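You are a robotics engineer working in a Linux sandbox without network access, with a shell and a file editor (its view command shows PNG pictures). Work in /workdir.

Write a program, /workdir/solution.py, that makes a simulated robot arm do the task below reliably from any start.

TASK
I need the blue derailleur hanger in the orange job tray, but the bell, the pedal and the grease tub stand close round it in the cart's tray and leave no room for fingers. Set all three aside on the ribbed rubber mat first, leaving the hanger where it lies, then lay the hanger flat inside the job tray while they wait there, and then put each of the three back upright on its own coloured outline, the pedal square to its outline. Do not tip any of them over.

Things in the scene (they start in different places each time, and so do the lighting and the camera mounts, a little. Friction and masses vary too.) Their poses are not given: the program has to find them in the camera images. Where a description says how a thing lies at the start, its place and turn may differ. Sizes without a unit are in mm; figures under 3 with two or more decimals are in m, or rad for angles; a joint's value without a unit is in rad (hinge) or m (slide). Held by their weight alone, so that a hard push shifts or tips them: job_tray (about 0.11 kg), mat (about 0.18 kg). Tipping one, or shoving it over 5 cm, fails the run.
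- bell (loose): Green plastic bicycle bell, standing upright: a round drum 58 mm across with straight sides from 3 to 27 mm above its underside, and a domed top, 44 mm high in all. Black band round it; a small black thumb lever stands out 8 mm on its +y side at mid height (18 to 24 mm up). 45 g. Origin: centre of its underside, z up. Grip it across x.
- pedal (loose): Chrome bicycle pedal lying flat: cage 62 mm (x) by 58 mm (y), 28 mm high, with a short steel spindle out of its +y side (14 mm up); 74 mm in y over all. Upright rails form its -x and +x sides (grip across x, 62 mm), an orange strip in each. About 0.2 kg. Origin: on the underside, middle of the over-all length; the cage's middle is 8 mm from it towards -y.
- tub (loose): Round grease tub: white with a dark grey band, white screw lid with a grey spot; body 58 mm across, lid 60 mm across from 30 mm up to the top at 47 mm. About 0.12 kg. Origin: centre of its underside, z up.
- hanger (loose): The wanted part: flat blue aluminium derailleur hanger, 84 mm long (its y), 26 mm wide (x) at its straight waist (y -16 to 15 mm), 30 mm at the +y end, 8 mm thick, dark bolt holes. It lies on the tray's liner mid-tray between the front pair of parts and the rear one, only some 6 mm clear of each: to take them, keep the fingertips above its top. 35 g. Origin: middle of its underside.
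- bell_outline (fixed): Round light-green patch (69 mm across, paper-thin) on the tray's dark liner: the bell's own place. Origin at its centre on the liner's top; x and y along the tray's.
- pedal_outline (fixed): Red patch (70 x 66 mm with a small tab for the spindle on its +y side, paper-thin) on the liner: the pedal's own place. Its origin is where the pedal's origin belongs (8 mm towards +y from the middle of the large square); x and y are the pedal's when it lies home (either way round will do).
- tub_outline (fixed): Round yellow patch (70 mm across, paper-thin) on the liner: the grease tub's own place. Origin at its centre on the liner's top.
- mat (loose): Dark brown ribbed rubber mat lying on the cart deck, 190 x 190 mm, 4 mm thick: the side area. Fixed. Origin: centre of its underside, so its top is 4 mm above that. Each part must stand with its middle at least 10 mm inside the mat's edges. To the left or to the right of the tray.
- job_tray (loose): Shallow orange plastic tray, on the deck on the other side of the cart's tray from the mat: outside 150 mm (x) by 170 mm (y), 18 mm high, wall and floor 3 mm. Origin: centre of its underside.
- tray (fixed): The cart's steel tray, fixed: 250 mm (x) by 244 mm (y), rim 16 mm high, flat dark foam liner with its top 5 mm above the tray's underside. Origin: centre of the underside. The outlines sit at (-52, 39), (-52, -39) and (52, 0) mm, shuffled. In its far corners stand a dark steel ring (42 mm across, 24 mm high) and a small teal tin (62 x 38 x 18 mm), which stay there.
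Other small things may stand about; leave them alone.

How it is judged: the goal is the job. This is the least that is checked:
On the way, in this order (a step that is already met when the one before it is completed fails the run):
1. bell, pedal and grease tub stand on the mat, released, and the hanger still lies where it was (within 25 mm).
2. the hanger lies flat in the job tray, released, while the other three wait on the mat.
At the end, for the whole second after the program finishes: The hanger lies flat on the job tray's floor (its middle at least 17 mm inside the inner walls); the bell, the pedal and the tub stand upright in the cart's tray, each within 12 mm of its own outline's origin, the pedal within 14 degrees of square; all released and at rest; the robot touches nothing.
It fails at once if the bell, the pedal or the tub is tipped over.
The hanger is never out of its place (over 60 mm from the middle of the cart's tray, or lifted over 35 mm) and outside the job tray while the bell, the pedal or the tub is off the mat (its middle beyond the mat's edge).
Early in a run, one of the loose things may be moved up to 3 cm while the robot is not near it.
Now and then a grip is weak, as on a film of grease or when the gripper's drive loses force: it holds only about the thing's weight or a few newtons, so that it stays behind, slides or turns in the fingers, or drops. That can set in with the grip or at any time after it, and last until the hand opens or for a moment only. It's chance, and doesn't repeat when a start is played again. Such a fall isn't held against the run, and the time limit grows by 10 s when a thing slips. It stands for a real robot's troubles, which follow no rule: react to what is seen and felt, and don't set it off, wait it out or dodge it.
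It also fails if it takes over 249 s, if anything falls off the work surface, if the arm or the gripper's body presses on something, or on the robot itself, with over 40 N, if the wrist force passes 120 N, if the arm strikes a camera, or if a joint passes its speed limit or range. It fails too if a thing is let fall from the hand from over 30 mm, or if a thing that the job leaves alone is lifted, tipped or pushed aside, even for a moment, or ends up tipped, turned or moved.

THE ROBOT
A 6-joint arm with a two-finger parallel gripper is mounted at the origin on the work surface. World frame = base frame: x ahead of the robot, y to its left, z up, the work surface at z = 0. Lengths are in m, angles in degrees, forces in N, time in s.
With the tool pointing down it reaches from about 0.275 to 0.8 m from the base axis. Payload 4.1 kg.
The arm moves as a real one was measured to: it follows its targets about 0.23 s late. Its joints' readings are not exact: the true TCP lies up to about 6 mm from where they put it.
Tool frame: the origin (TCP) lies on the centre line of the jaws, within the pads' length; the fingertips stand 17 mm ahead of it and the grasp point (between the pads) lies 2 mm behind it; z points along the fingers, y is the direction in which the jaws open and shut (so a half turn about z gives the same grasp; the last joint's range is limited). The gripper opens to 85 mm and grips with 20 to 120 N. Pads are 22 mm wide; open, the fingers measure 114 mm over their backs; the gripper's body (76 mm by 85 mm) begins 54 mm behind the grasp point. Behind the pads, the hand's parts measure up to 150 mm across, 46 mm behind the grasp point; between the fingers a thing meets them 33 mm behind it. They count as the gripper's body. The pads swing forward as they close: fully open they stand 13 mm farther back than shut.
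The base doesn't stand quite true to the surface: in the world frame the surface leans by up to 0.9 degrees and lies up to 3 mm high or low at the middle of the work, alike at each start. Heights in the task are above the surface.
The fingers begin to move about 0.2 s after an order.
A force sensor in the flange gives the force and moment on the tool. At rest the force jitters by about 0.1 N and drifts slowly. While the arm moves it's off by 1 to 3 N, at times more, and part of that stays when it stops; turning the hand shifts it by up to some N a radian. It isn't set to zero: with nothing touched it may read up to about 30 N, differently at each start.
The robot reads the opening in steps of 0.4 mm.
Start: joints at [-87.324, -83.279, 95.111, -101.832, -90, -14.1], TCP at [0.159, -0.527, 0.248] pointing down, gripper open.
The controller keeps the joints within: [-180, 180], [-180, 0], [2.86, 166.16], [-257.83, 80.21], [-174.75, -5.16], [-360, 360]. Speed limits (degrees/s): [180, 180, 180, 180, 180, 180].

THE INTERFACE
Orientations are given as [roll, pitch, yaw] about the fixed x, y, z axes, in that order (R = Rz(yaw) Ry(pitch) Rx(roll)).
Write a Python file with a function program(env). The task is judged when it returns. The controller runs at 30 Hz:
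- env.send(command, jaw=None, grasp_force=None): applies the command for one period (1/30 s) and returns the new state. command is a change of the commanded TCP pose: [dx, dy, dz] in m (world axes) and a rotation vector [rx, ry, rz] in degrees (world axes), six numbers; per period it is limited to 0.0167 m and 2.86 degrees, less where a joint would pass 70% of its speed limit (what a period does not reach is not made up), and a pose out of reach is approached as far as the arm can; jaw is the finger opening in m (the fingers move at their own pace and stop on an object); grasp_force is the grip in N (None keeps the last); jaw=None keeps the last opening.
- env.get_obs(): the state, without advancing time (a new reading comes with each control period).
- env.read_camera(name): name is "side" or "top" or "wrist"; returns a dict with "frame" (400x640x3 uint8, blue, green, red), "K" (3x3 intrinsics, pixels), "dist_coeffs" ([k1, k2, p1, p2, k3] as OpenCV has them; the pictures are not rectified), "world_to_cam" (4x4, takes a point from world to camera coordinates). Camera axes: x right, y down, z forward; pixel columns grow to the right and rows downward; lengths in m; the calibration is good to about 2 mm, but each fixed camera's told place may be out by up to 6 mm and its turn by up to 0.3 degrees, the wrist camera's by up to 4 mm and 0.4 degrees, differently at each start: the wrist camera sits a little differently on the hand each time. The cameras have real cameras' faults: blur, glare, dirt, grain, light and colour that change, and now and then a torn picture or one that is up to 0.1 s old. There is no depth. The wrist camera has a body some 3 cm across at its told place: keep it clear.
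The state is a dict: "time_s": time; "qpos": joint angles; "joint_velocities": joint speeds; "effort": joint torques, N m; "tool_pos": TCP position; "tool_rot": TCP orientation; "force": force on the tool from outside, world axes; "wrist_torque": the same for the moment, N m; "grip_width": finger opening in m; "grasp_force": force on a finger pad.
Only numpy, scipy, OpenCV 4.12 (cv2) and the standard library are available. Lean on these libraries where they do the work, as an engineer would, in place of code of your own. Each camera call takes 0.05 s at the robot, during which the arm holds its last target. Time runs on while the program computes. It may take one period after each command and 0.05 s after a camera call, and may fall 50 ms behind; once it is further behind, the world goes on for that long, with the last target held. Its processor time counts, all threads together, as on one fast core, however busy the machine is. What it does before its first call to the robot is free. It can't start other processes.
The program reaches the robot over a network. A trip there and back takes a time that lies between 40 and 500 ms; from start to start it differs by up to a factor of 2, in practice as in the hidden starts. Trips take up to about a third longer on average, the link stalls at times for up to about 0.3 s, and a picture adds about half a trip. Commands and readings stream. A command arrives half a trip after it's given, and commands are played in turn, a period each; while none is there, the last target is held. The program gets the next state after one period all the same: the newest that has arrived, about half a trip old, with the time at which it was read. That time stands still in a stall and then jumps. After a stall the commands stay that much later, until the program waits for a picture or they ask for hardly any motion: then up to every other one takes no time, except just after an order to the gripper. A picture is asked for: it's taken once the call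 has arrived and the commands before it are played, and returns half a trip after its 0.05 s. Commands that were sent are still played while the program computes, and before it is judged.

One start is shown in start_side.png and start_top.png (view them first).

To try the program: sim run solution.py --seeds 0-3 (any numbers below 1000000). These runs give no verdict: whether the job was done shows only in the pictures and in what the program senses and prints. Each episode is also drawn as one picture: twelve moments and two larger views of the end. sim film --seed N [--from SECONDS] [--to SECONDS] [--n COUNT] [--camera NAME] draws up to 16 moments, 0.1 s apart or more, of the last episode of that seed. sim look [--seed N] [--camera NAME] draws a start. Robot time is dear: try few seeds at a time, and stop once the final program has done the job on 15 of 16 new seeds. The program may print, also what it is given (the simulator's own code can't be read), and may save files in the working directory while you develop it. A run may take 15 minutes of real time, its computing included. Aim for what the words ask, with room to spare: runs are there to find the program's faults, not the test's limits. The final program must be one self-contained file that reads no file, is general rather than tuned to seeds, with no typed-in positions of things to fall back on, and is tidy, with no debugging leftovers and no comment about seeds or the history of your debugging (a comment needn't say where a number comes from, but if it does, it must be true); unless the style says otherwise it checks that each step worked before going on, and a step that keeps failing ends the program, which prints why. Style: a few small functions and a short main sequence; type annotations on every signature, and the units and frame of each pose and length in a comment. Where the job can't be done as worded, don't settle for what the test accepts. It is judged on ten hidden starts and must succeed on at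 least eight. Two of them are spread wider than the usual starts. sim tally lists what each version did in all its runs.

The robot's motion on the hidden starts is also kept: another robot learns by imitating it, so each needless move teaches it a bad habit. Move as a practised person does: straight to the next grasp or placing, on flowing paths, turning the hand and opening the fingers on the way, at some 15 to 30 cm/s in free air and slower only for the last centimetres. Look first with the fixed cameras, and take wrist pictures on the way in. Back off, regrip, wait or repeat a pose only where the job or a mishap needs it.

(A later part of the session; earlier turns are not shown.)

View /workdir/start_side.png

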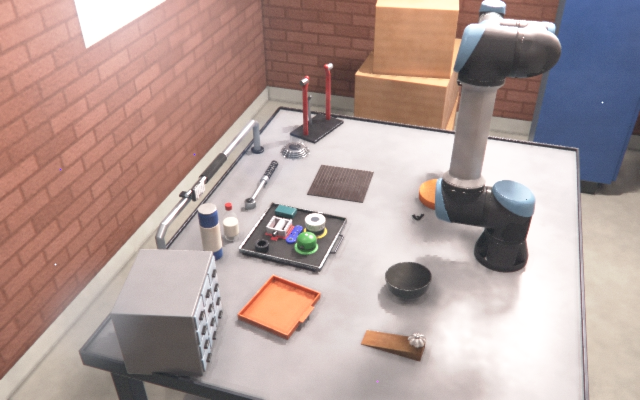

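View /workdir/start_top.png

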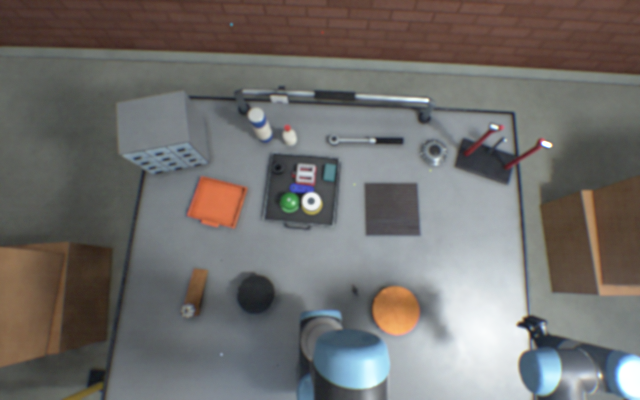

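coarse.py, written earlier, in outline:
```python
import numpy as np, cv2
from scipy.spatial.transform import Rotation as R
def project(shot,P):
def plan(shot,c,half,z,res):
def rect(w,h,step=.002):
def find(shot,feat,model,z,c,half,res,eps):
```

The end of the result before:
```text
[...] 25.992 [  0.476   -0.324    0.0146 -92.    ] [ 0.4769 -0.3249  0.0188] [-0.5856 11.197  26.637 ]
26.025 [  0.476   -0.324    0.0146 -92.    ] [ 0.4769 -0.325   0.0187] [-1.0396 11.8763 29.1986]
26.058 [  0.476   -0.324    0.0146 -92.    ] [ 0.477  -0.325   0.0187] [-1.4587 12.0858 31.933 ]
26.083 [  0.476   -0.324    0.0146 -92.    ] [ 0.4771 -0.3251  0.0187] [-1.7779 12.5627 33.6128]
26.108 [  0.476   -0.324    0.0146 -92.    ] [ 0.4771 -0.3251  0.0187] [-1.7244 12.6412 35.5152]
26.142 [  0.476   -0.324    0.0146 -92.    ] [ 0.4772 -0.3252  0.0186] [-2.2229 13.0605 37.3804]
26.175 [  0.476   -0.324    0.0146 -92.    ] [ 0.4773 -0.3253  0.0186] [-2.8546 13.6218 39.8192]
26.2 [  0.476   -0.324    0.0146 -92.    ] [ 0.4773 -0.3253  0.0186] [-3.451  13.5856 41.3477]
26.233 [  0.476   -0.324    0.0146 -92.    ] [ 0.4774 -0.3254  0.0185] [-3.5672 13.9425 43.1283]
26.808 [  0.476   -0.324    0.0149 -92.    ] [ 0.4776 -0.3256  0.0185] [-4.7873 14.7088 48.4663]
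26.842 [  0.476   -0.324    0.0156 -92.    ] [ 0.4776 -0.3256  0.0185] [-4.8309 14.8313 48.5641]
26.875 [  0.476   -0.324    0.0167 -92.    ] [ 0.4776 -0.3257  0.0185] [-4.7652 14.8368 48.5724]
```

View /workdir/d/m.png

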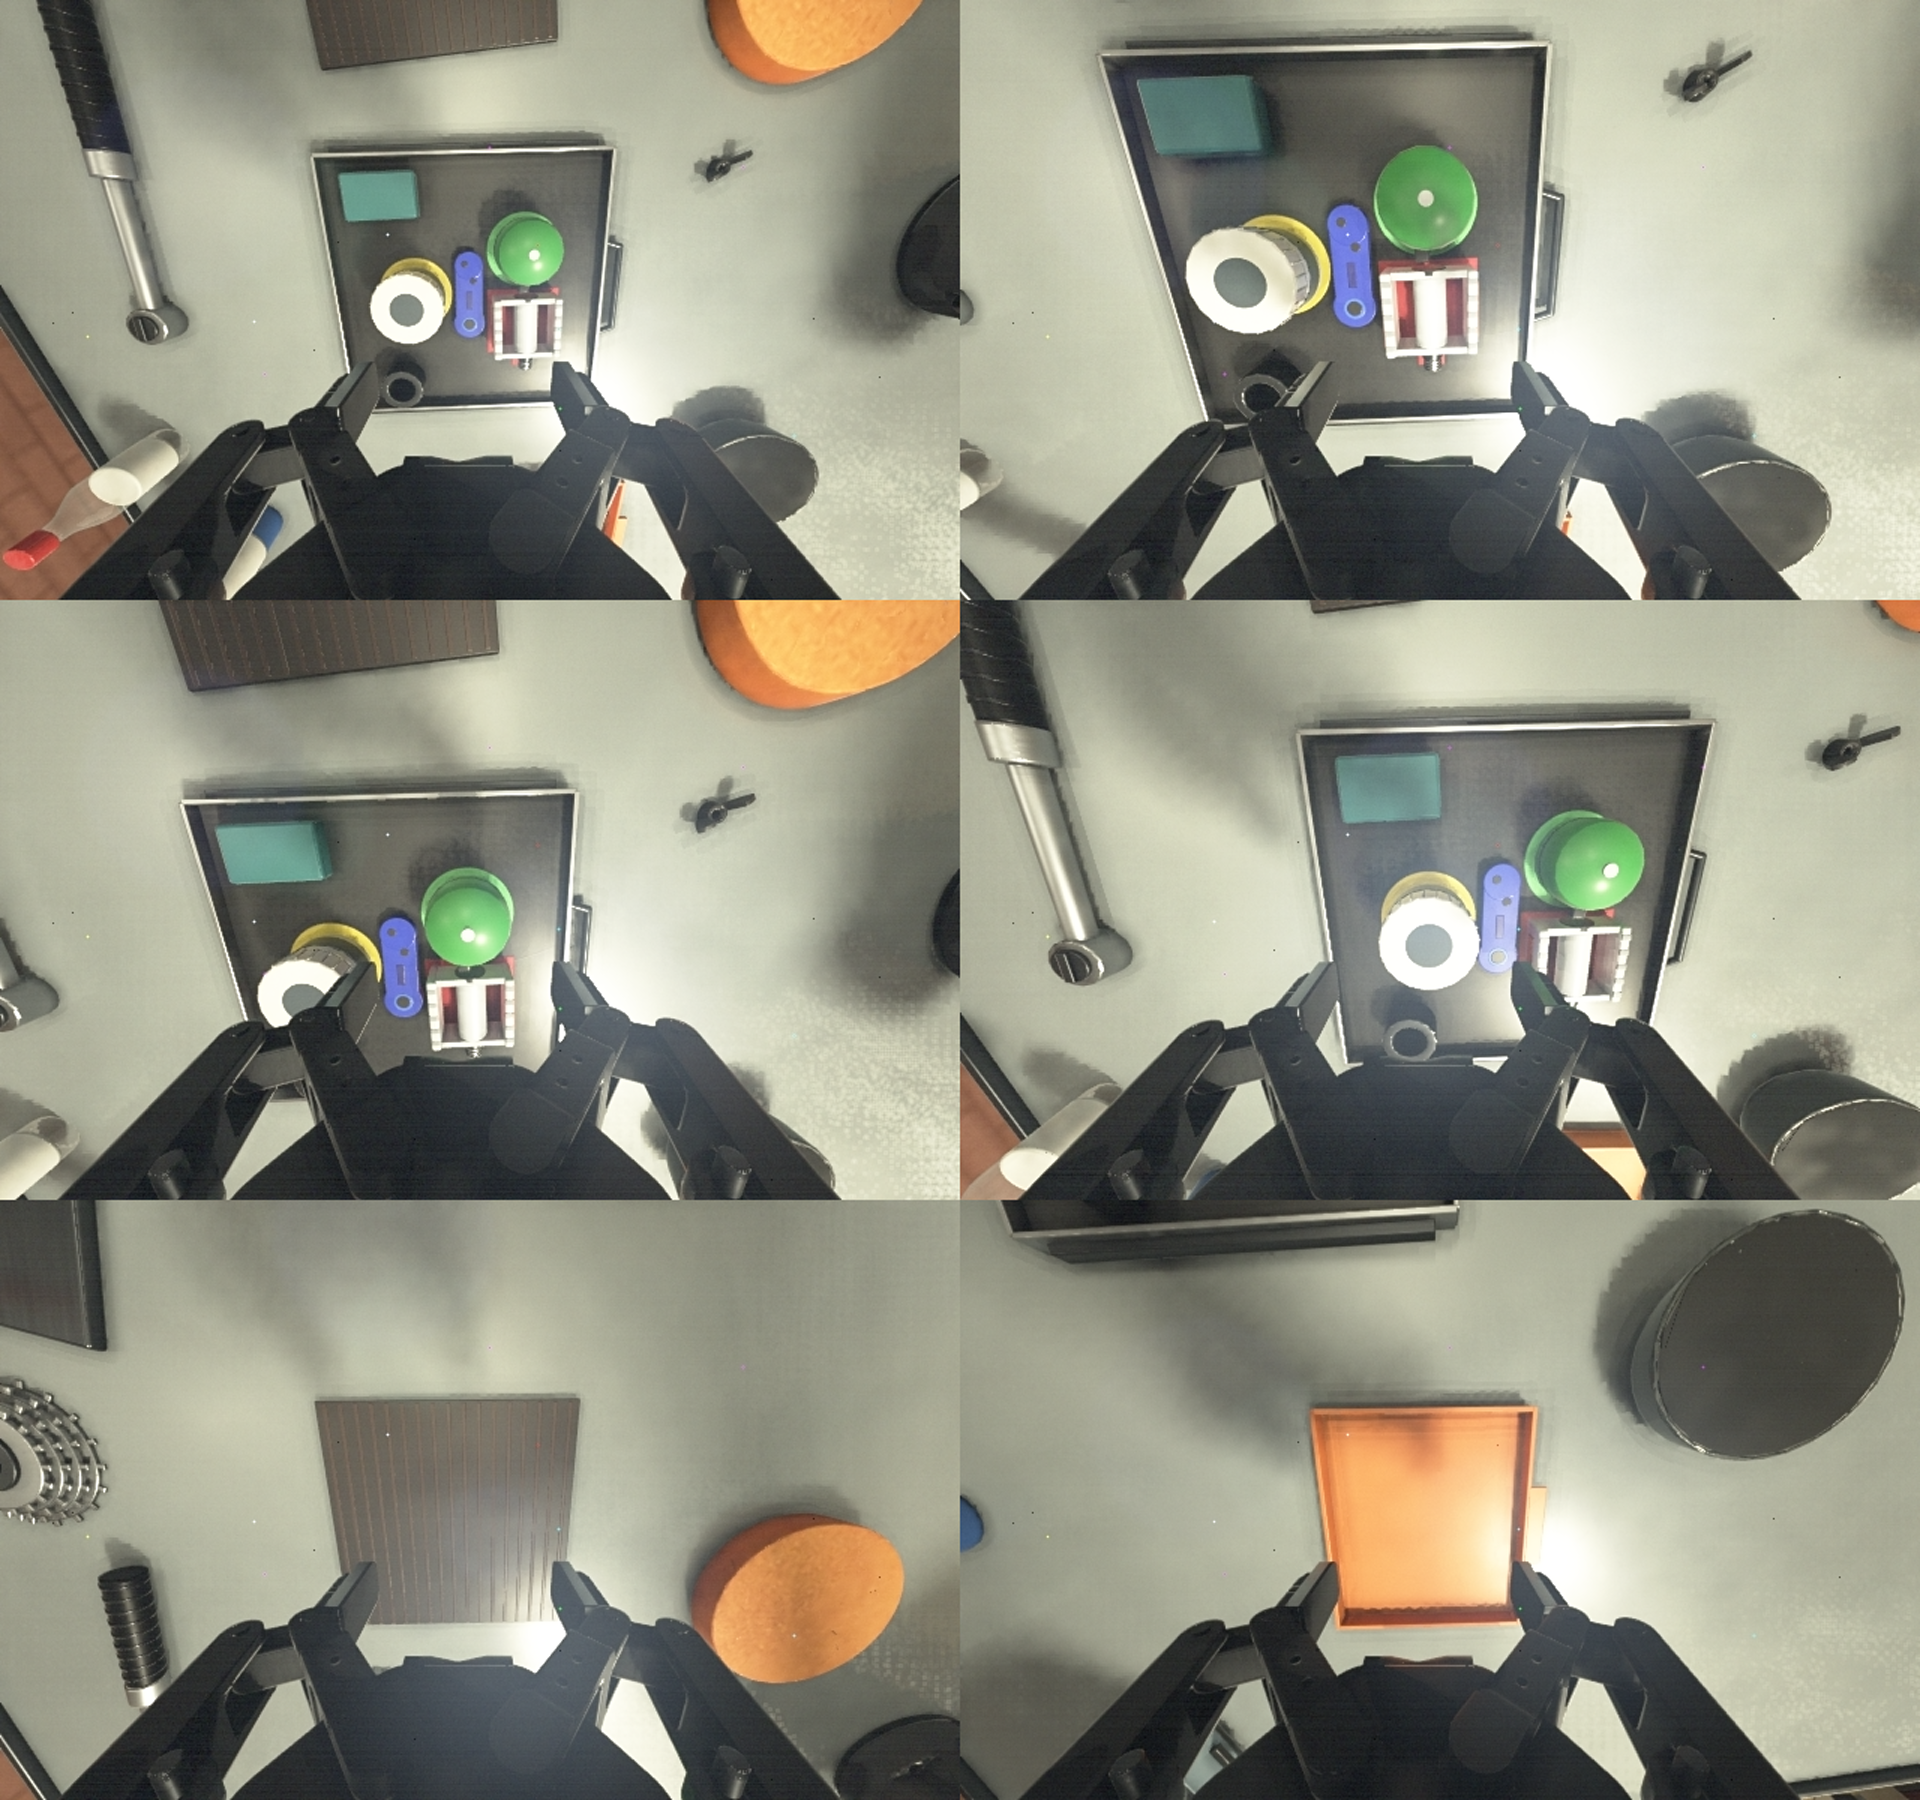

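```bash
cd /workdir; for s in 0 1 2 3 4 5 6 7 8 9 10 11; do sim look --seed $s --camera wrist >/dev/null; cp $(ls -t pics/*.png | head -1) d/look_wrist_$s.png; done
python3 -c "
import cv2,numpy as np
ims=[cv2.resize(cv2.imread(f'd/look_wrist_{s}.png')[220:330,170:460],None,fx=2.2,fy=2.2,interpolation=cv2.INTER_CUBIC) for s in range(12)]
cv2.imwrite('d/m.png',np.vstack([np.hstack(ims[i:i+3]) for i in range(0,12,3)]))
import pickle
S,L=pickle.load(open('d/p2_20499.pkl','rb'))
ims=[cv2.resize((255*(S[i]['frame'][220:320,190:430]/255)**.6).astype(np.uint8),None,fx=7,fy=7,interpolation=cv2.INTER_CUBIC) for i in (2,19)]
cv2.imwrite('d/m2.png',np.vstack(ims))"
```

View /workdir/d/m.png

View /workdir/d/m2.png

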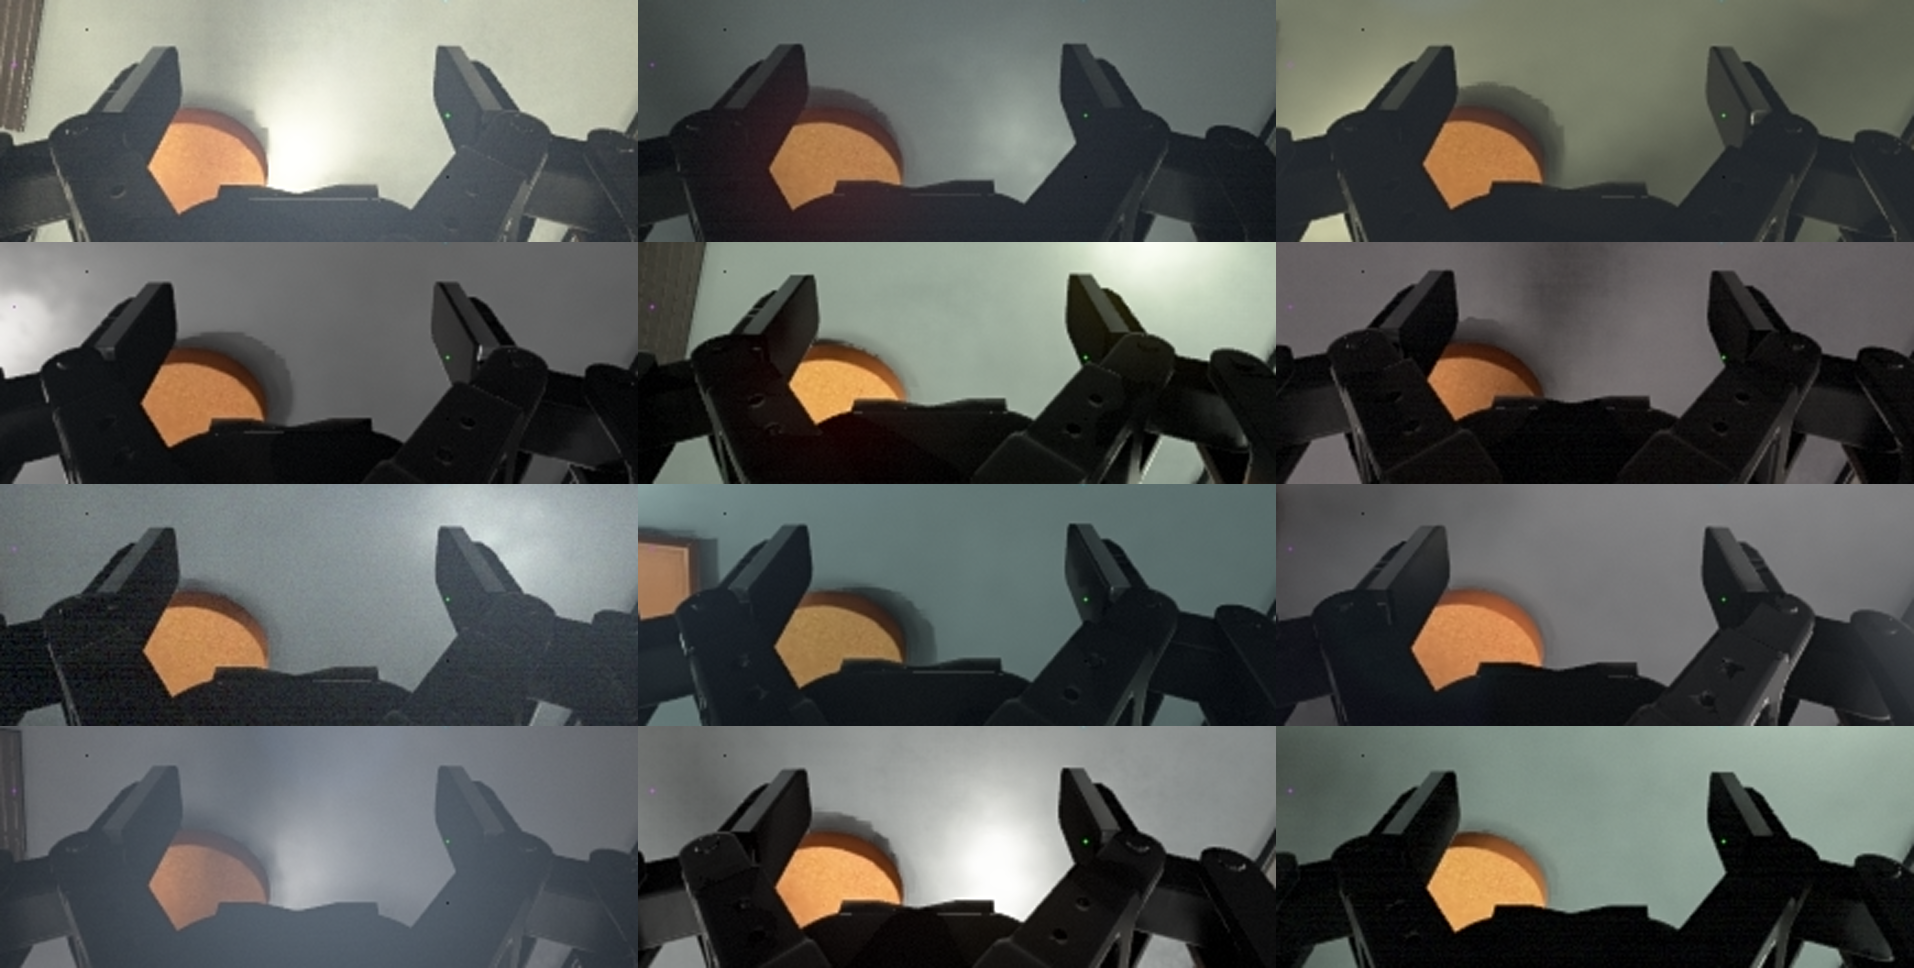

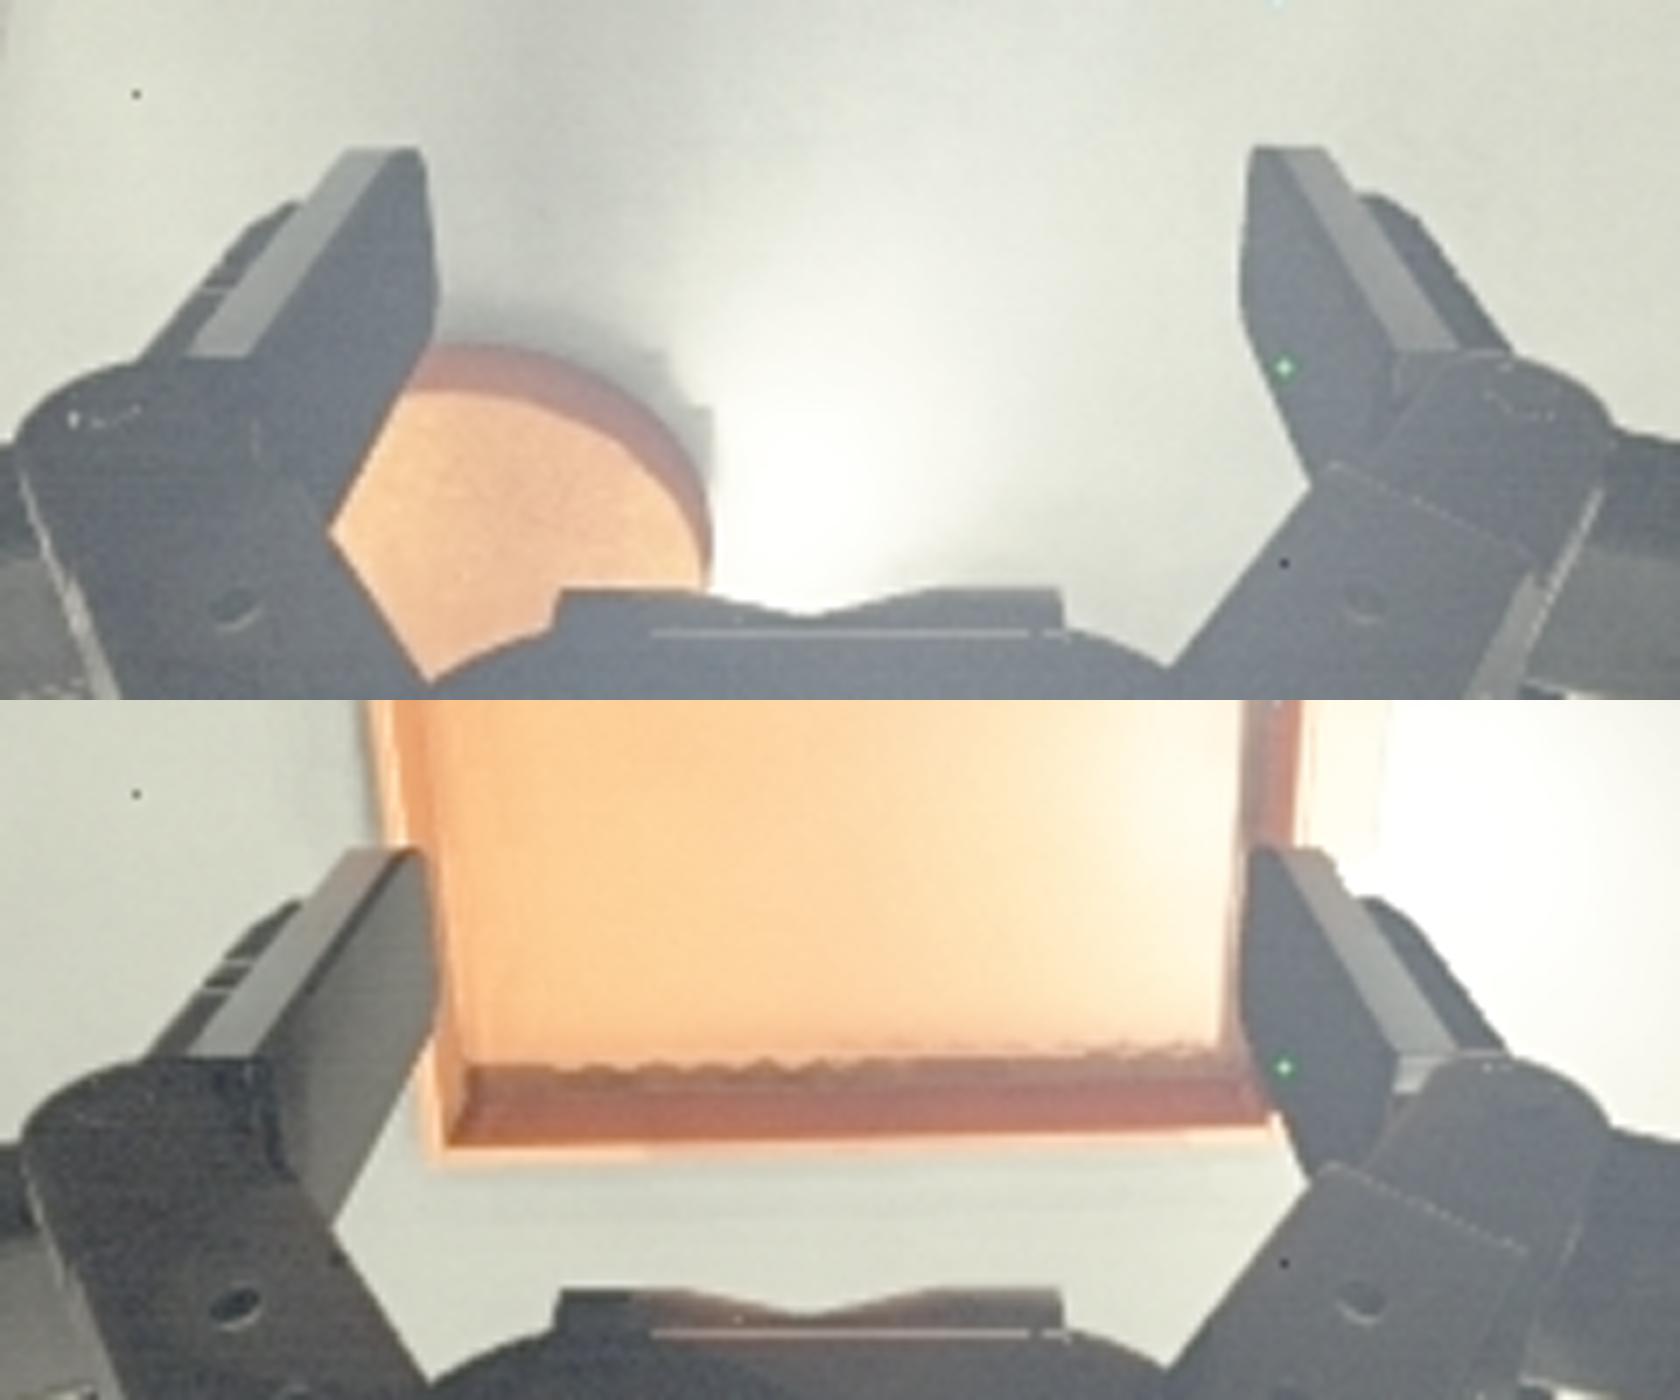

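```bash
cd /workdir; python3 -c "
import pickle,cv2,numpy as np
from coarse import *
S,L=pickle.load(open('d/p2_20499.pkl','rb'))
a=np.radians(-8);Q=np.array([[np.cos(a),-np.sin(a)],[np.sin(a),np.cos(a)]])
def pl(s,c,z,h=.06,res=.0002):
    g=np.arange(-h,h,res);X,Y=np.meshgrid(g+c[0],g+c[1]);P=np.dstack([X,Y])@Q.T+[.5,-.02]
    im=cv2.remap(s['frame'],project(s,np.dstack([P,np.full_like(X,z)])).astype(np.float32),None,cv2.INTER_CUBIC)
    for k in range(0,600,50): cv2.line(im,(k,0),(k,8),(0,255,255));cv2.line(im,(0,k),(8,k),(0,255,255))
    return im
r=[[pl(S[i],(-.052,-.039),.031) for i in (6,8,10)],[pl(S[i],(-.052,.039),.032) for i in (4,6,8)],[pl(S[10],(.052,0),.051),pl(S[6],(.052,0),.051),pl(S[6],(0,0),.012)]]
cv2.imwrite('d/m.png',np.vstack([np.hstack(x) for x in r]))"
```

View /workdir/d/m.png

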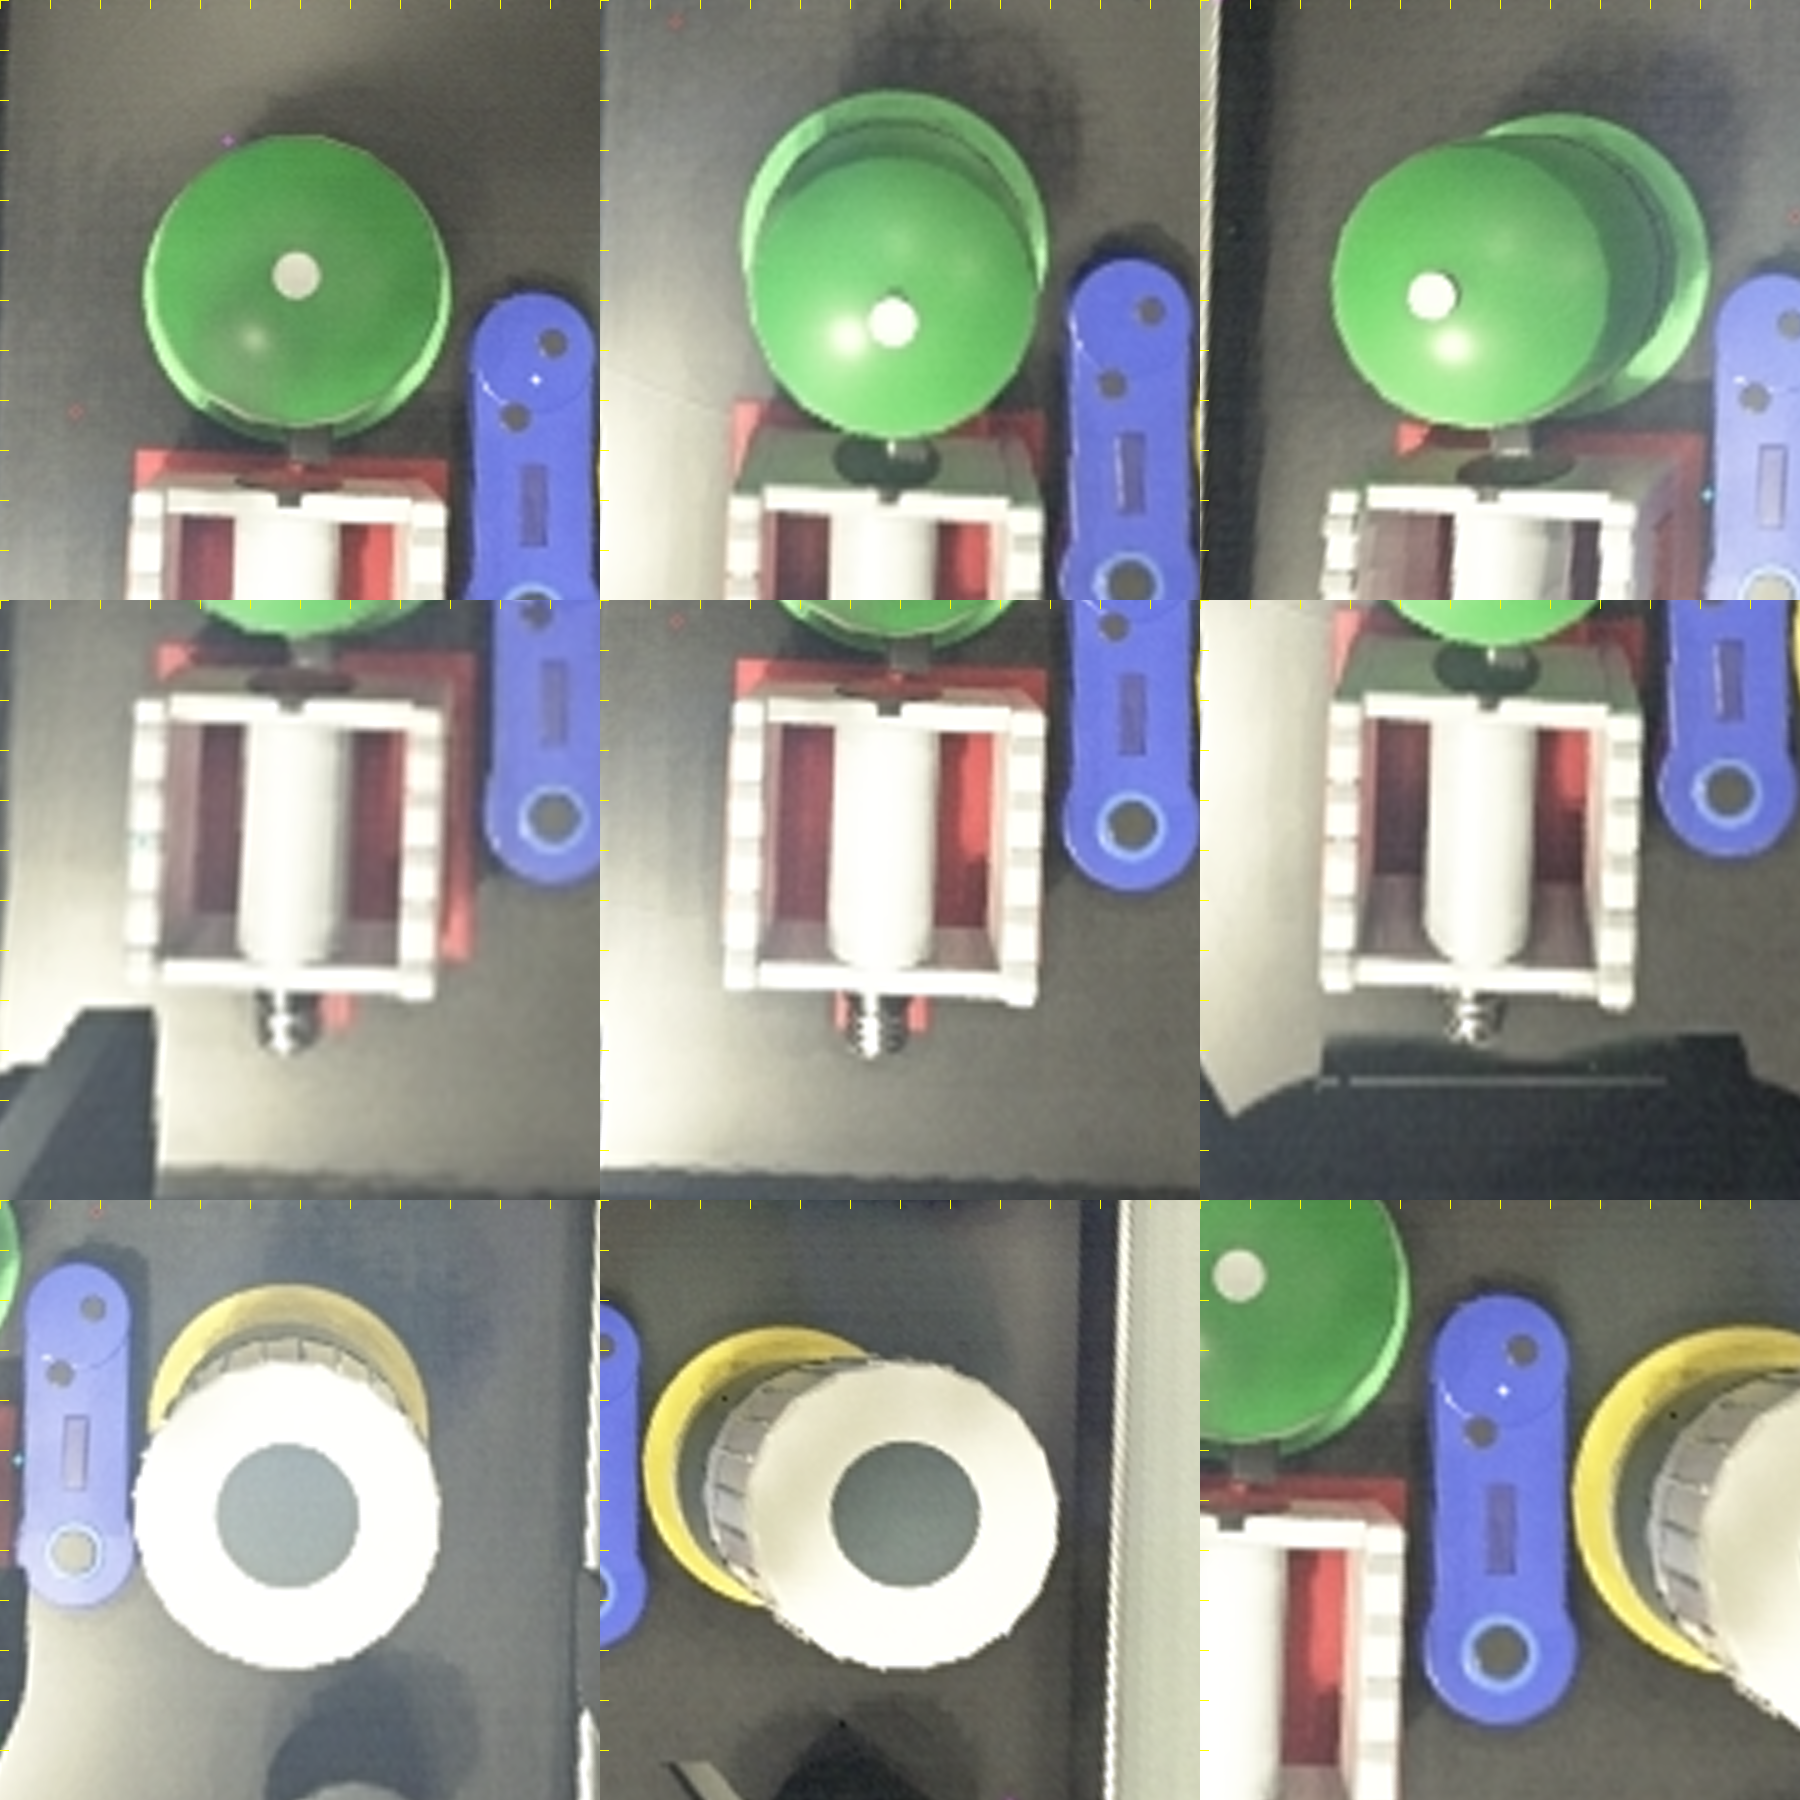

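```bash
cd /workdir; cat > vis.py <<'E'
"""Clear three parts from round a derailleur hanger, fetch the hanger, put the parts back.

Lengths are in m, angles in degrees. A pose is [x, y, z, yaw] in the world frame: the middle of
a thing's underside (for the pedal, of its cage) and its turn about the vertical. The hand's pose
is that of the TCP pointing down, with yaw 0 when the jaws open along the world's x axis.
"""
from dataclasses import dataclass, field
from typing import Any, Callable, NamedTuple

import cv2
import numpy as np
from scipy.optimize import least_squares
from scipy.signal import convolve, windows
from scipy.spatial.transform import Rotation

Array = np.ndarray
Shot = dict[str, Any]  # a picture with its calibration, as env.read_camera gives it


class StepFailed(Exception):
    """A step of the job could not be done."""


# ---------------------------------------------------------------- shapes

class Edge(NamedTuple):
    """A visible contour of a thing."""
    points: Array   # (n, 3), m, in the thing's frame
    normals: Array  # (n, 3), outward unit normals in the thing's frame
    colour: Array   # weights on blue, green, red whose sum is higher inside than outside


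LIGHT, BLUE, GREEN, RED, YELLOW, ORANGE = np.array(
    [[.33, .33, .33], [1, -.5, -.5], [-.5, 1, -.5], [-.5, -.5, 1], [-1, .5, .5], [-1, 0, 1]],
    np.float32)


def arc(radius: float, z: float, colour: Array, y: float = 0.0, start: float = 0.0,
        stop: float = 360.0, count: int = 48) -> Edge:
    """Level arc about (0, y, z); m and degrees, in the thing's frame."""
    angles = np.radians(np.linspace(start, stop, count, endpoint=False))
    normals = np.c_[np.cos(angles), np.sin(angles), np.zeros(count)]
    return Edge(radius * normals + [0, y, z], normals, colour)


def sides(start: tuple, end: tuple, normal: tuple, colour: Array, count: int = 12) -> Edge:
    """A straight edge and its mirror image across x = 0; m, in the thing's frame."""
    points, normals = np.linspace(start, end, count), np.tile(normal, (count, 1))
    mirror = [-1, 1, 1]
    return Edge(np.r_[points, points * mirror], np.r_[normals, normals * mirror], colour)


def join(*edges: Edge) -> Edge:
    """One contour out of several of the same colour."""
    return Edge(np.vstack([e.points for e in edges]), np.vstack([e.normals for e in edges]),
                edges[0].colour)


def box(size_x: float, size_y: float, z: float, colour: Array, count: int = 12) -> Edge:
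    """Level rectangle about (0, 0, z), without its corners; m, in the thing's frame."""
    x, y = size_x / 2, size_y / 2
    across = sides((x, -.9 * y, z), (x, .9 * y, z), (1, 0, 0), colour, count)
    along = sides((y, -.9 * x, z), (y, .9 * x, z), (1, 0, 0), colour, count)
    swap = [1, 0, 2]
    return join(across, Edge(along.points[:, swap], along.normals[:, swap], colour))


SHAPES = {
    "tray": [box(.245, .239, .016, -LIGHT, 40)],
    "mat": [box(.190, .190, .004, -LIGHT, 40)],
    "job_tray": [box(.150, .170, .018, ORANGE, 40)],
    "bell": [arc(.0285, .027, GREEN), arc(.0046, .044, -GREEN, count=20)],
    "tub": [arc(.030, .047, LIGHT), arc(.0148, .047, -LIGHT)],
    "pedal": [box(.062, .058, .027, LIGHT), box(.049, .048, .027, -LIGHT),
              sides((.010, -.016, .016), (.010, .016, .016), (1, 0, 0), LIGHT)],
    "hanger": [join(sides((.013, -.028, .008), (.013, .016, .008), (1, 0, 0), BLUE, 20),
                    arc(.015, .008, BLUE, .027, -10, 200, 20),
                    arc(.013, .008, BLUE, -.029, 190, 360, 16))],
    "bell_outline": [arc(.0345, 0, GREEN)],
    "tub_outline": [arc(.035, 0, YELLOW)],
    "pedal_outline": [box(.070, .066, 0, RED)],
    "open_pads": [sides((.0427, -.006, -.004), (.0427, .007, -.004), (-1, 0, 0), -LIGHT),
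                  sides((.0427, .011, .001), (.0427, .011, .012), (-1, 0, 0), -LIGHT),
                  sides((.0502, -.011, .001), (.0502, -.011, .006), (1, 0, 0), -LIGHT),
                  sides((.0440, -.010, -.0015), (.0490, -.010, -.0015), (0, -1, 0), -LIGHT)],
}


# ---------------------------------------------------------------- seeing

def turn(yaw: float) -> Array:
    """Rotation matrix for `yaw` degrees about the vertical."""
    return Rotation.from_euler("z", yaw, degrees=True).as_matrix()


def beside(pose: Array, x: float = 0.0, y: float = 0.0, z: float = 0.0) -> Array:
    """The world pose shifted by (x, y, z) m along its own axes."""
    return pose + [*turn(pose[3]) @ [x, y, z], 0]


def project(shot: Shot, points: Array) -> Array:
    """Pixels (..., 2) of world points (..., 3), m. The lenses distort by k1 alone."""
    seen = points @ shot["world_to_cam"][:3, :3].T + shot["world_to_cam"][:3, 3]
    rays = seen[..., :2] / seen[..., 2:]
    rays *= 1 + shot["dist_coeffs"][0] * (rays ** 2).sum(-1, keepdims=True)
    return rays * np.diag(shot["K"])[:2] + shot["K"][:2, 2]


def sample(shot: Shot, pixels: Array) -> Array:
    """Colours (rows, columns, 3) at the pixels (rows, columns, 2)."""
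    return cv2.remap(shot["frame"].astype(np.float32), pixels.astype(np.float32), None,
                     cv2.INTER_LINEAR, borderMode=cv2.BORDER_REPLICATE)


def search(shot: Shot, shape: list[Edge], guess: Array, reach: tuple, swing: float,
           cell: float) -> tuple[Array, float]:
    """Best world pose, and its score up to 1, within `reach` (x, y in m) and `swing` degrees
    of `guess`: edge directions are matched in plan views with pixels of `cell` m."""
    rim = int(max(np.linalg.norm(e.points[:, :2], axis=1).max() for e in shape) / cell) + 2
    half = (np.array(reach) / cell).astype(int)
    x, y = np.meshgrid(*(guess[i] + cell * np.arange(-half[i] - rim, half[i] + rim + 1)
                         for i in (0, 1)))
    yaws = guess[3] + np.linspace(-swing, swing, 1 + 2 * int(np.ceil(np.radians(swing) * rim / 1.5)))
    scores = np.zeros((len(yaws), 2 * half[1] + 1, 2 * half[0] + 1), np.float32)
    for edge in shape:
        z = np.full_like(x, guess[2] + edge.points[:, 2].mean())
        plan = cv2.GaussianBlur(sample(shot, project(shot, np.dstack([x, y, z]))), (0, 0), 1)
        slope = -np.dstack([cv2.Sobel(plan @ edge.colour, -1, *d) for d in ((1, 0), (0, 1))]) / 8
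        slope /= np.hypot(np.linalg.norm(slope, axis=2), .04 * plan @ LIGHT + .5)[..., None]
        for score, yaw in zip(scores, yaws):
            flat = turn(yaw)[:2].T
            column, row = np.rint(edge.points @ flat / cell).astype(int).T + rim
            template = np.zeros((2 * rim + 1, 2 * rim + 1, 2), np.float32)
            np.add.at(template, (row, column), edge.normals @ flat / len(row))
            score += cv2.matchTemplate(slope, template, cv2.TM_CCORR) / len(shape)
    k, row, column = np.unravel_index(scores.argmax(), scores.shape)
    xy = guess[:2] + cell * ([column, row] - half)
    return np.array([*xy, guess[2], yaws[k]]), float(scores.max())


def fit(shot: Shot, shape: list[Edge], guess: Array, give: tuple,
        spans: tuple = (4, 2.5, 2)) -> tuple[Array, float]:
    """World pose refined on the edges found within `spans` pixels, and the share of them that
    fits. `give` is how far x, y, z (m) and yaw (degrees) may be expected to be from `guess`."""
    points, normals = np.vstack([e.points for e in shape]), np.vstack([e.normals for e in shape])
    colours = np.vstack([np.tile(e.colour, (len(e.points), 1)) for e in shape])

    def pixels(shift: Array, local: Array = points) -> Array:
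        pose = guess + shift * give
        return project(shot, local @ turn(pose[3]).T + pose[:3])

    shift = np.zeros(4)
    for span in spans:
        start = pixels(shift)
        ...
    return guess + shift * give, 0.
E
python3 - <<'E'
s=open('/workdir/vis.py').read()
s=s.replace('''class Edge(NamedTuple):
    """A visible contour of a thing."""
    points: Array   # (n, 3), m, in the thing's frame
    normals: Array  # (n, 3), outward unit normals in the thing's frame
''','''class Edge(NamedTuple):
    """A visible contour of a thing."""
    points: Array   # (n, 3), m, in the thing's frame
    normals: Array  # (n, 3), outward unit normals in the thing's frame
    tangents: Array  # (n, 3), directions along the contour in the thing's frame
''')
s=s.replace("return Edge(radius * normals + [0, y, z], normals, colour)","return Edge(radius * normals + [0, y, z], normals, np.cross([0, 0, 1], normals), colour)")
s=s.replace('''    points, normals = np.linspace(start, end, count), np.tile(normal, (count, 1))
    mirror = [-1, 1, 1]
    return Edge(np.r_[points, points * mirror], np.r_[normals, normals * mirror], colour)''','''    points = np.linspace(start, end, count)
    half = points, np.tile(normal, (count, 1)), np.gradient(points, axis=0)
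    return Edge(*(np.r_[rows, rows * [-1, 1, 1]] for rows in half), colour)''')
s=s.replace('''    return Edge(np.vstack([e.points for e in edges]), np.vstack([e.normals for e in edges]),
                edges[0].colour)''','''    return Edge(*map(np.vstack, zip(*(edge[:3] for edge in edges))), edges[0].colour)''')
s=s.replace('''    swap = [1, 0, 2]
    return join(across, Edge(along.points[:, swap], along.normals[:, swap], colour))''','''    return join(across, Edge(*(rows[:, [1, 0, 2]] for rows in along[:3]), colour))''')
s=s.replace("points, normals = np.vstack([e.points for e in shape]), np.vstack([e.normals for e in shape])","points, normals, tangents, _ = join(*shape)")
s=s.replace('''        ...
    return guess + shift * give, 0.
''','''        out = (pixels(shift, points + 1e-3 * tangents) - start) @ [[0, 1], [-1, 0]]
        out *= np.sign((out * (pixels(shift, points + 1e-3 * normals) - start)).sum(1))[:, None]
        out /= np.linalg.norm(out, axis=1, keepdims=True)
        offsets, found = edge_offsets(shot, start, out, colours, span)
        target = start + offsets[:, None] * out

        def misses(trial: Array) -> Array:
            return np.r_[((pixels(trial) - target) * out).sum(1)[found], trial]

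        result = least_squares(misses, shift, loss="cauchy", f_scale=span / 4, max_nfev=8)
        shift = result.x
    return guess + shift * give, float((abs(result.fun[:-4]) < 1).sum() / len(points))
''')
s=s.replace('''def fit(shot''','''def edge_offsets(shot: Shot, start: Array, out: Array, colours: Array,
                 span: float) -> tuple[Array, Array]:
    """Distance in pixels from each `start` along `out` to the steepest fall of its colour
    within `span` pixels, and whether a clear one is there."""
    steps = np.arange(-span - 1, span + 1.01, .125)
    profiles = sample(shot, start[:, None] + steps[:, None] * out[:, None])
    values = np.einsum("nsc,nc->ns", profiles, colours)
    fall = cv2.GaussianBlur(values[:, :-12] - values[:, 12:], (9, 1), 0)
    peak = fall.argmax(1)
    clear = fall.max(1) > .05 * profiles.mean((1, 2)) + 2
    return steps[6 + peak], clear & (peak > 0) & (peak < fall.shape[1] - 1)


def fit(shot''')
open('/workdir/vis.py','w').write(s)
E
cat > t1.py <<'E'
from vis import *
import pickle,time
np.set_printoptions(precision=1,suppress=True,linewidth=150)
mm=np.array([1e3,1e3,1e3,1])
S,L=pickle.load(open('d/p2_20499.pkl','rb'))
h=np.array([.1587,-.5266,.2483,-73.2226+90])
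for s in range(12):
    sh=dict(S[2],frame=cv2.imread(f'd/look_wrist_{s}.png'))
    p,q=fit(sh,SHAPES['open_pads'],h,(.004,.004,.004,.1),(9,6,3,2));print(s,turn(-h[3])@(p-h)[:3]*1e3,q)
p,q=fit(S[2],SHAPES['open_pads'],h,(.004,.004,.004,.1),(9,6,3,2));fix=turn(-h[3])@(p-h)[:3];print(fix*1e3)
def corr(s):
    T=np.eye(4);T[:3,3]=turn(s['cmd'][3]+90)@fix;return dict(s,world_to_cam=s['world_to_cam']@T)
tr=np.array([.5,-.02,-.001,-8])
def loc(i,n,g,sw,cell=.0015):
    t=time.time();s=corr(S[i]);p,sc=search(s,SHAPES[n],g,(.04,.04),sw,cell);t1=time.time();p2,q=fit(s,SHAPES[n],p,(.005,.005,.005,3 if sw else .1));print(i,n,p*mm,round(sc,2),p2*mm,round(q,2),round(t1-t,3),round(time.time()-t1,3))
for i in (4,6,8,10):loc(i,'tray',tr,6,.003)
for n,xy,sw in(('bell',(-.052,-.039),0),('pedal',(-.052,.031),20),('tub',(.052,0),0),('hanger',(0,0),20)):
    for i in (4,6,8,10):loc(i,n,beside(tr,*xy,.005),sw)
for i in range(11,19):loc(i,'mat',np.array([.476,-.324,-.001,-2]),10,.003)
loc(19,'job_tray',np.array([.44,.296,0,-10]),10,.003)
E
python3 t1.py; python3 -c "
import pickle
S,L=pickle.load(open('d/p2_20499.pkl','rb'))
print([(round(o['time_s'],2),round(o['grip_width']*1e3,1)) for c,o in L if 15.1<o['time_s']<16.3])"
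```

```text
0 [-1.   3.1  1.3] 0.75
1 [2.9 2.6 0.7] 0.75
2 [-0.3  3.9 -0.4] 0.75
3 [0.  0.5 2.1] 0.75
4 [ 0.2  0.1 -2.6] 0.75
5 [-0.7 -1.9 -1.4] 0.75
6 [-1.   0.9  3.2] 0.7395833333333334
7 [1.3 1.  1.2] 0.75
8 [1.6 1.9 0.9] 0.84375
9 [-1.4  1.1  0.8] 0.78125
10 [ 2.8  3.1 -1.3] 0.7291666666666666
11 [-0.9  4.  -0.8] 0.7291666666666666
[-1.   3.1  1.3]
4 tray [500.  -23.   -1.   -6.5] 0.9 [500.4 -25.3   2.8  -6.5] 0.86 0.068 0.048
6 tray [500.  -23.   -1.   -6.5] 0.85 [500.2 -24.1   3.7  -6.7] 0.77 0.053 0.065
8 tray [500. -23.  -1.  -5.] 0.44 [499.1 -25.7   3.3  -6.5] 0.64 0.047 0.044
10 tray [500.  -23.   -1.   -6.5] 0.72 [500.3 -25.5   0.9  -6.5] 0.74 0.053 0.063
4 bell [440.1 -58.9   4.   -8. ] 0.79 [439.1 -55.9  -6.6  -8. ] 0.84 0.013 0.048
6 bell [441.6 -58.9   4.   -8. ] 0.85 [442.1 -58.8   1.6  -8. ] 0.69 0.014 0.038
8 bell [441.6 -55.9   4.   -8. ] 0.79 [442.3 -53.8  -0.1  -8. ] 0.68 0.012 0.04
10 bell [440.1 -57.4   4.   -8. ] 0.84 [435.8 -55.7  -0.7  -8. ] 0.66 0.013 0.049
4 pedal [449.8  11.9   4.   -5.1] 0.88 [449.2  12.4   3.   -5.4] 0.89 0.164 0.039
6 pedal [449.8  13.4   4.   -5.1] 0.88 [449.6  12.3   4.9  -5.8] 0.87 0.17 0.048
8 pedal [448.3  11.9   4.   -5.1] 0.89 [448.9  11.1   5.   -5.5] 0.87 0.171 0.054
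10 pedal [448.3  11.9   4.   -5.1] 0.75 [447.8  12.1   3.2  -5.3] 0.68 0.17 0.058
4 tub [551.5 -27.2   4.   -8. ] 0.96 [550.4 -28.3   5.5  -8. ] 0.96 0.018 0.048
6 tub [551.5 -27.2   4.   -8. ] 0.95 [551.3 -27.9   5.7  -8. ] 0.89 0.016 0.07
8 tub [553.  -28.7   4.   -8. ] 0.45 [550.9 -27.2   5.2  -8. ] 0.53 0.019 0.107
10 tub [550.  -27.2   4.   -8. ] 0.92 [549.6 -28.1   5.   -8. ] 0.96 0.015 0.057
4 hanger [500.  -21.5   4.   -8. ] 0.97 [499.6 -23.1   8.2  -7.5] 0.86 0.054 0.048
6 hanger [500.  -21.5   4.   -8. ] 0.98 [499.2 -22.2   8.   -8.1] 0.95 0.061 0.044
8 hanger [500.  -21.5   4.   -8. ] 0.97 [498.5 -23.4   7.8  -8.1] 0.96 0.061 0.063
10 hanger [498.5 -21.5   4.   -8. ] 0.86 [499.9 -23.7   9.   -7.3] 0.88 0.056 0.041
11 mat [ 488.  -318.    -1.    -0.3] 0.83 [ 490.4 -315.3   -2.2   -1.4] 0.85 0.048 0.054
12 mat [ 491.  -318.    -1.    -0.3] 0.86 [ 490.4 -315.6   -2.1   -1.6] 0.78 0.055 0.064
13 mat [ 491.  -318.    -1.    -0.3] 0.84 [ 490.4 -315.6   -2.2   -1.6] 0.82 0.048 0.049
14 mat [ 491. -318.   -1.   -2.] 0.81 [ 490.4 -315.5   -2.2   -1.5] 0.74 0.05 0.049
15 mat [ 491.  -315.    -1.    -0.3] 0.75 [ 490.4 -315.5   -2.1   -1.5] 0.66 0.051 0.042
16 mat [ 491. -321.   -1.   -2.] 0.62 [ 491.8 -320.    -2.8   -1.2] 0.69 0.064 0.075
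17 mat [ 503.  -318.    -1.    -3.7] 0.48 [ 502.5 -316.8   -2.3   -0.7] 0.64 0.054 0.074
18 mat [ 506. -318.   -1.   -2.] 0.63 [ 506.5 -317.4   -2.    -0.5] 0.6 0.055 0.066
19 job_tray [443. 302.   0. -10.] 0.84 [442.  298.1   5.8  -9.1] 0.75 0.04 0.067
[(15.28, 85.3), (15.31, 85.3), (15.35, 85.3), (15.38, 85.3), (15.42, 85.3), (15.45, 85.3), (15.48, 85.3), (15.52, 85.3), (15.53, 85.3), (15.57, 85.3), (15.6, 85.3), (15.61, 85.3), (15.64, 85.3), (15.68, 85.3), (15.7, 85.3), (15.72, 85.3), (15.76, 85.3), (15.79, 83.0), (15.88, 71.1), (15.9, 68.7), (15.93, 64.0), (15.97, 60.4), (15.99, 60.0), (16.01, 60.0), (16.04, 60.0)]
```

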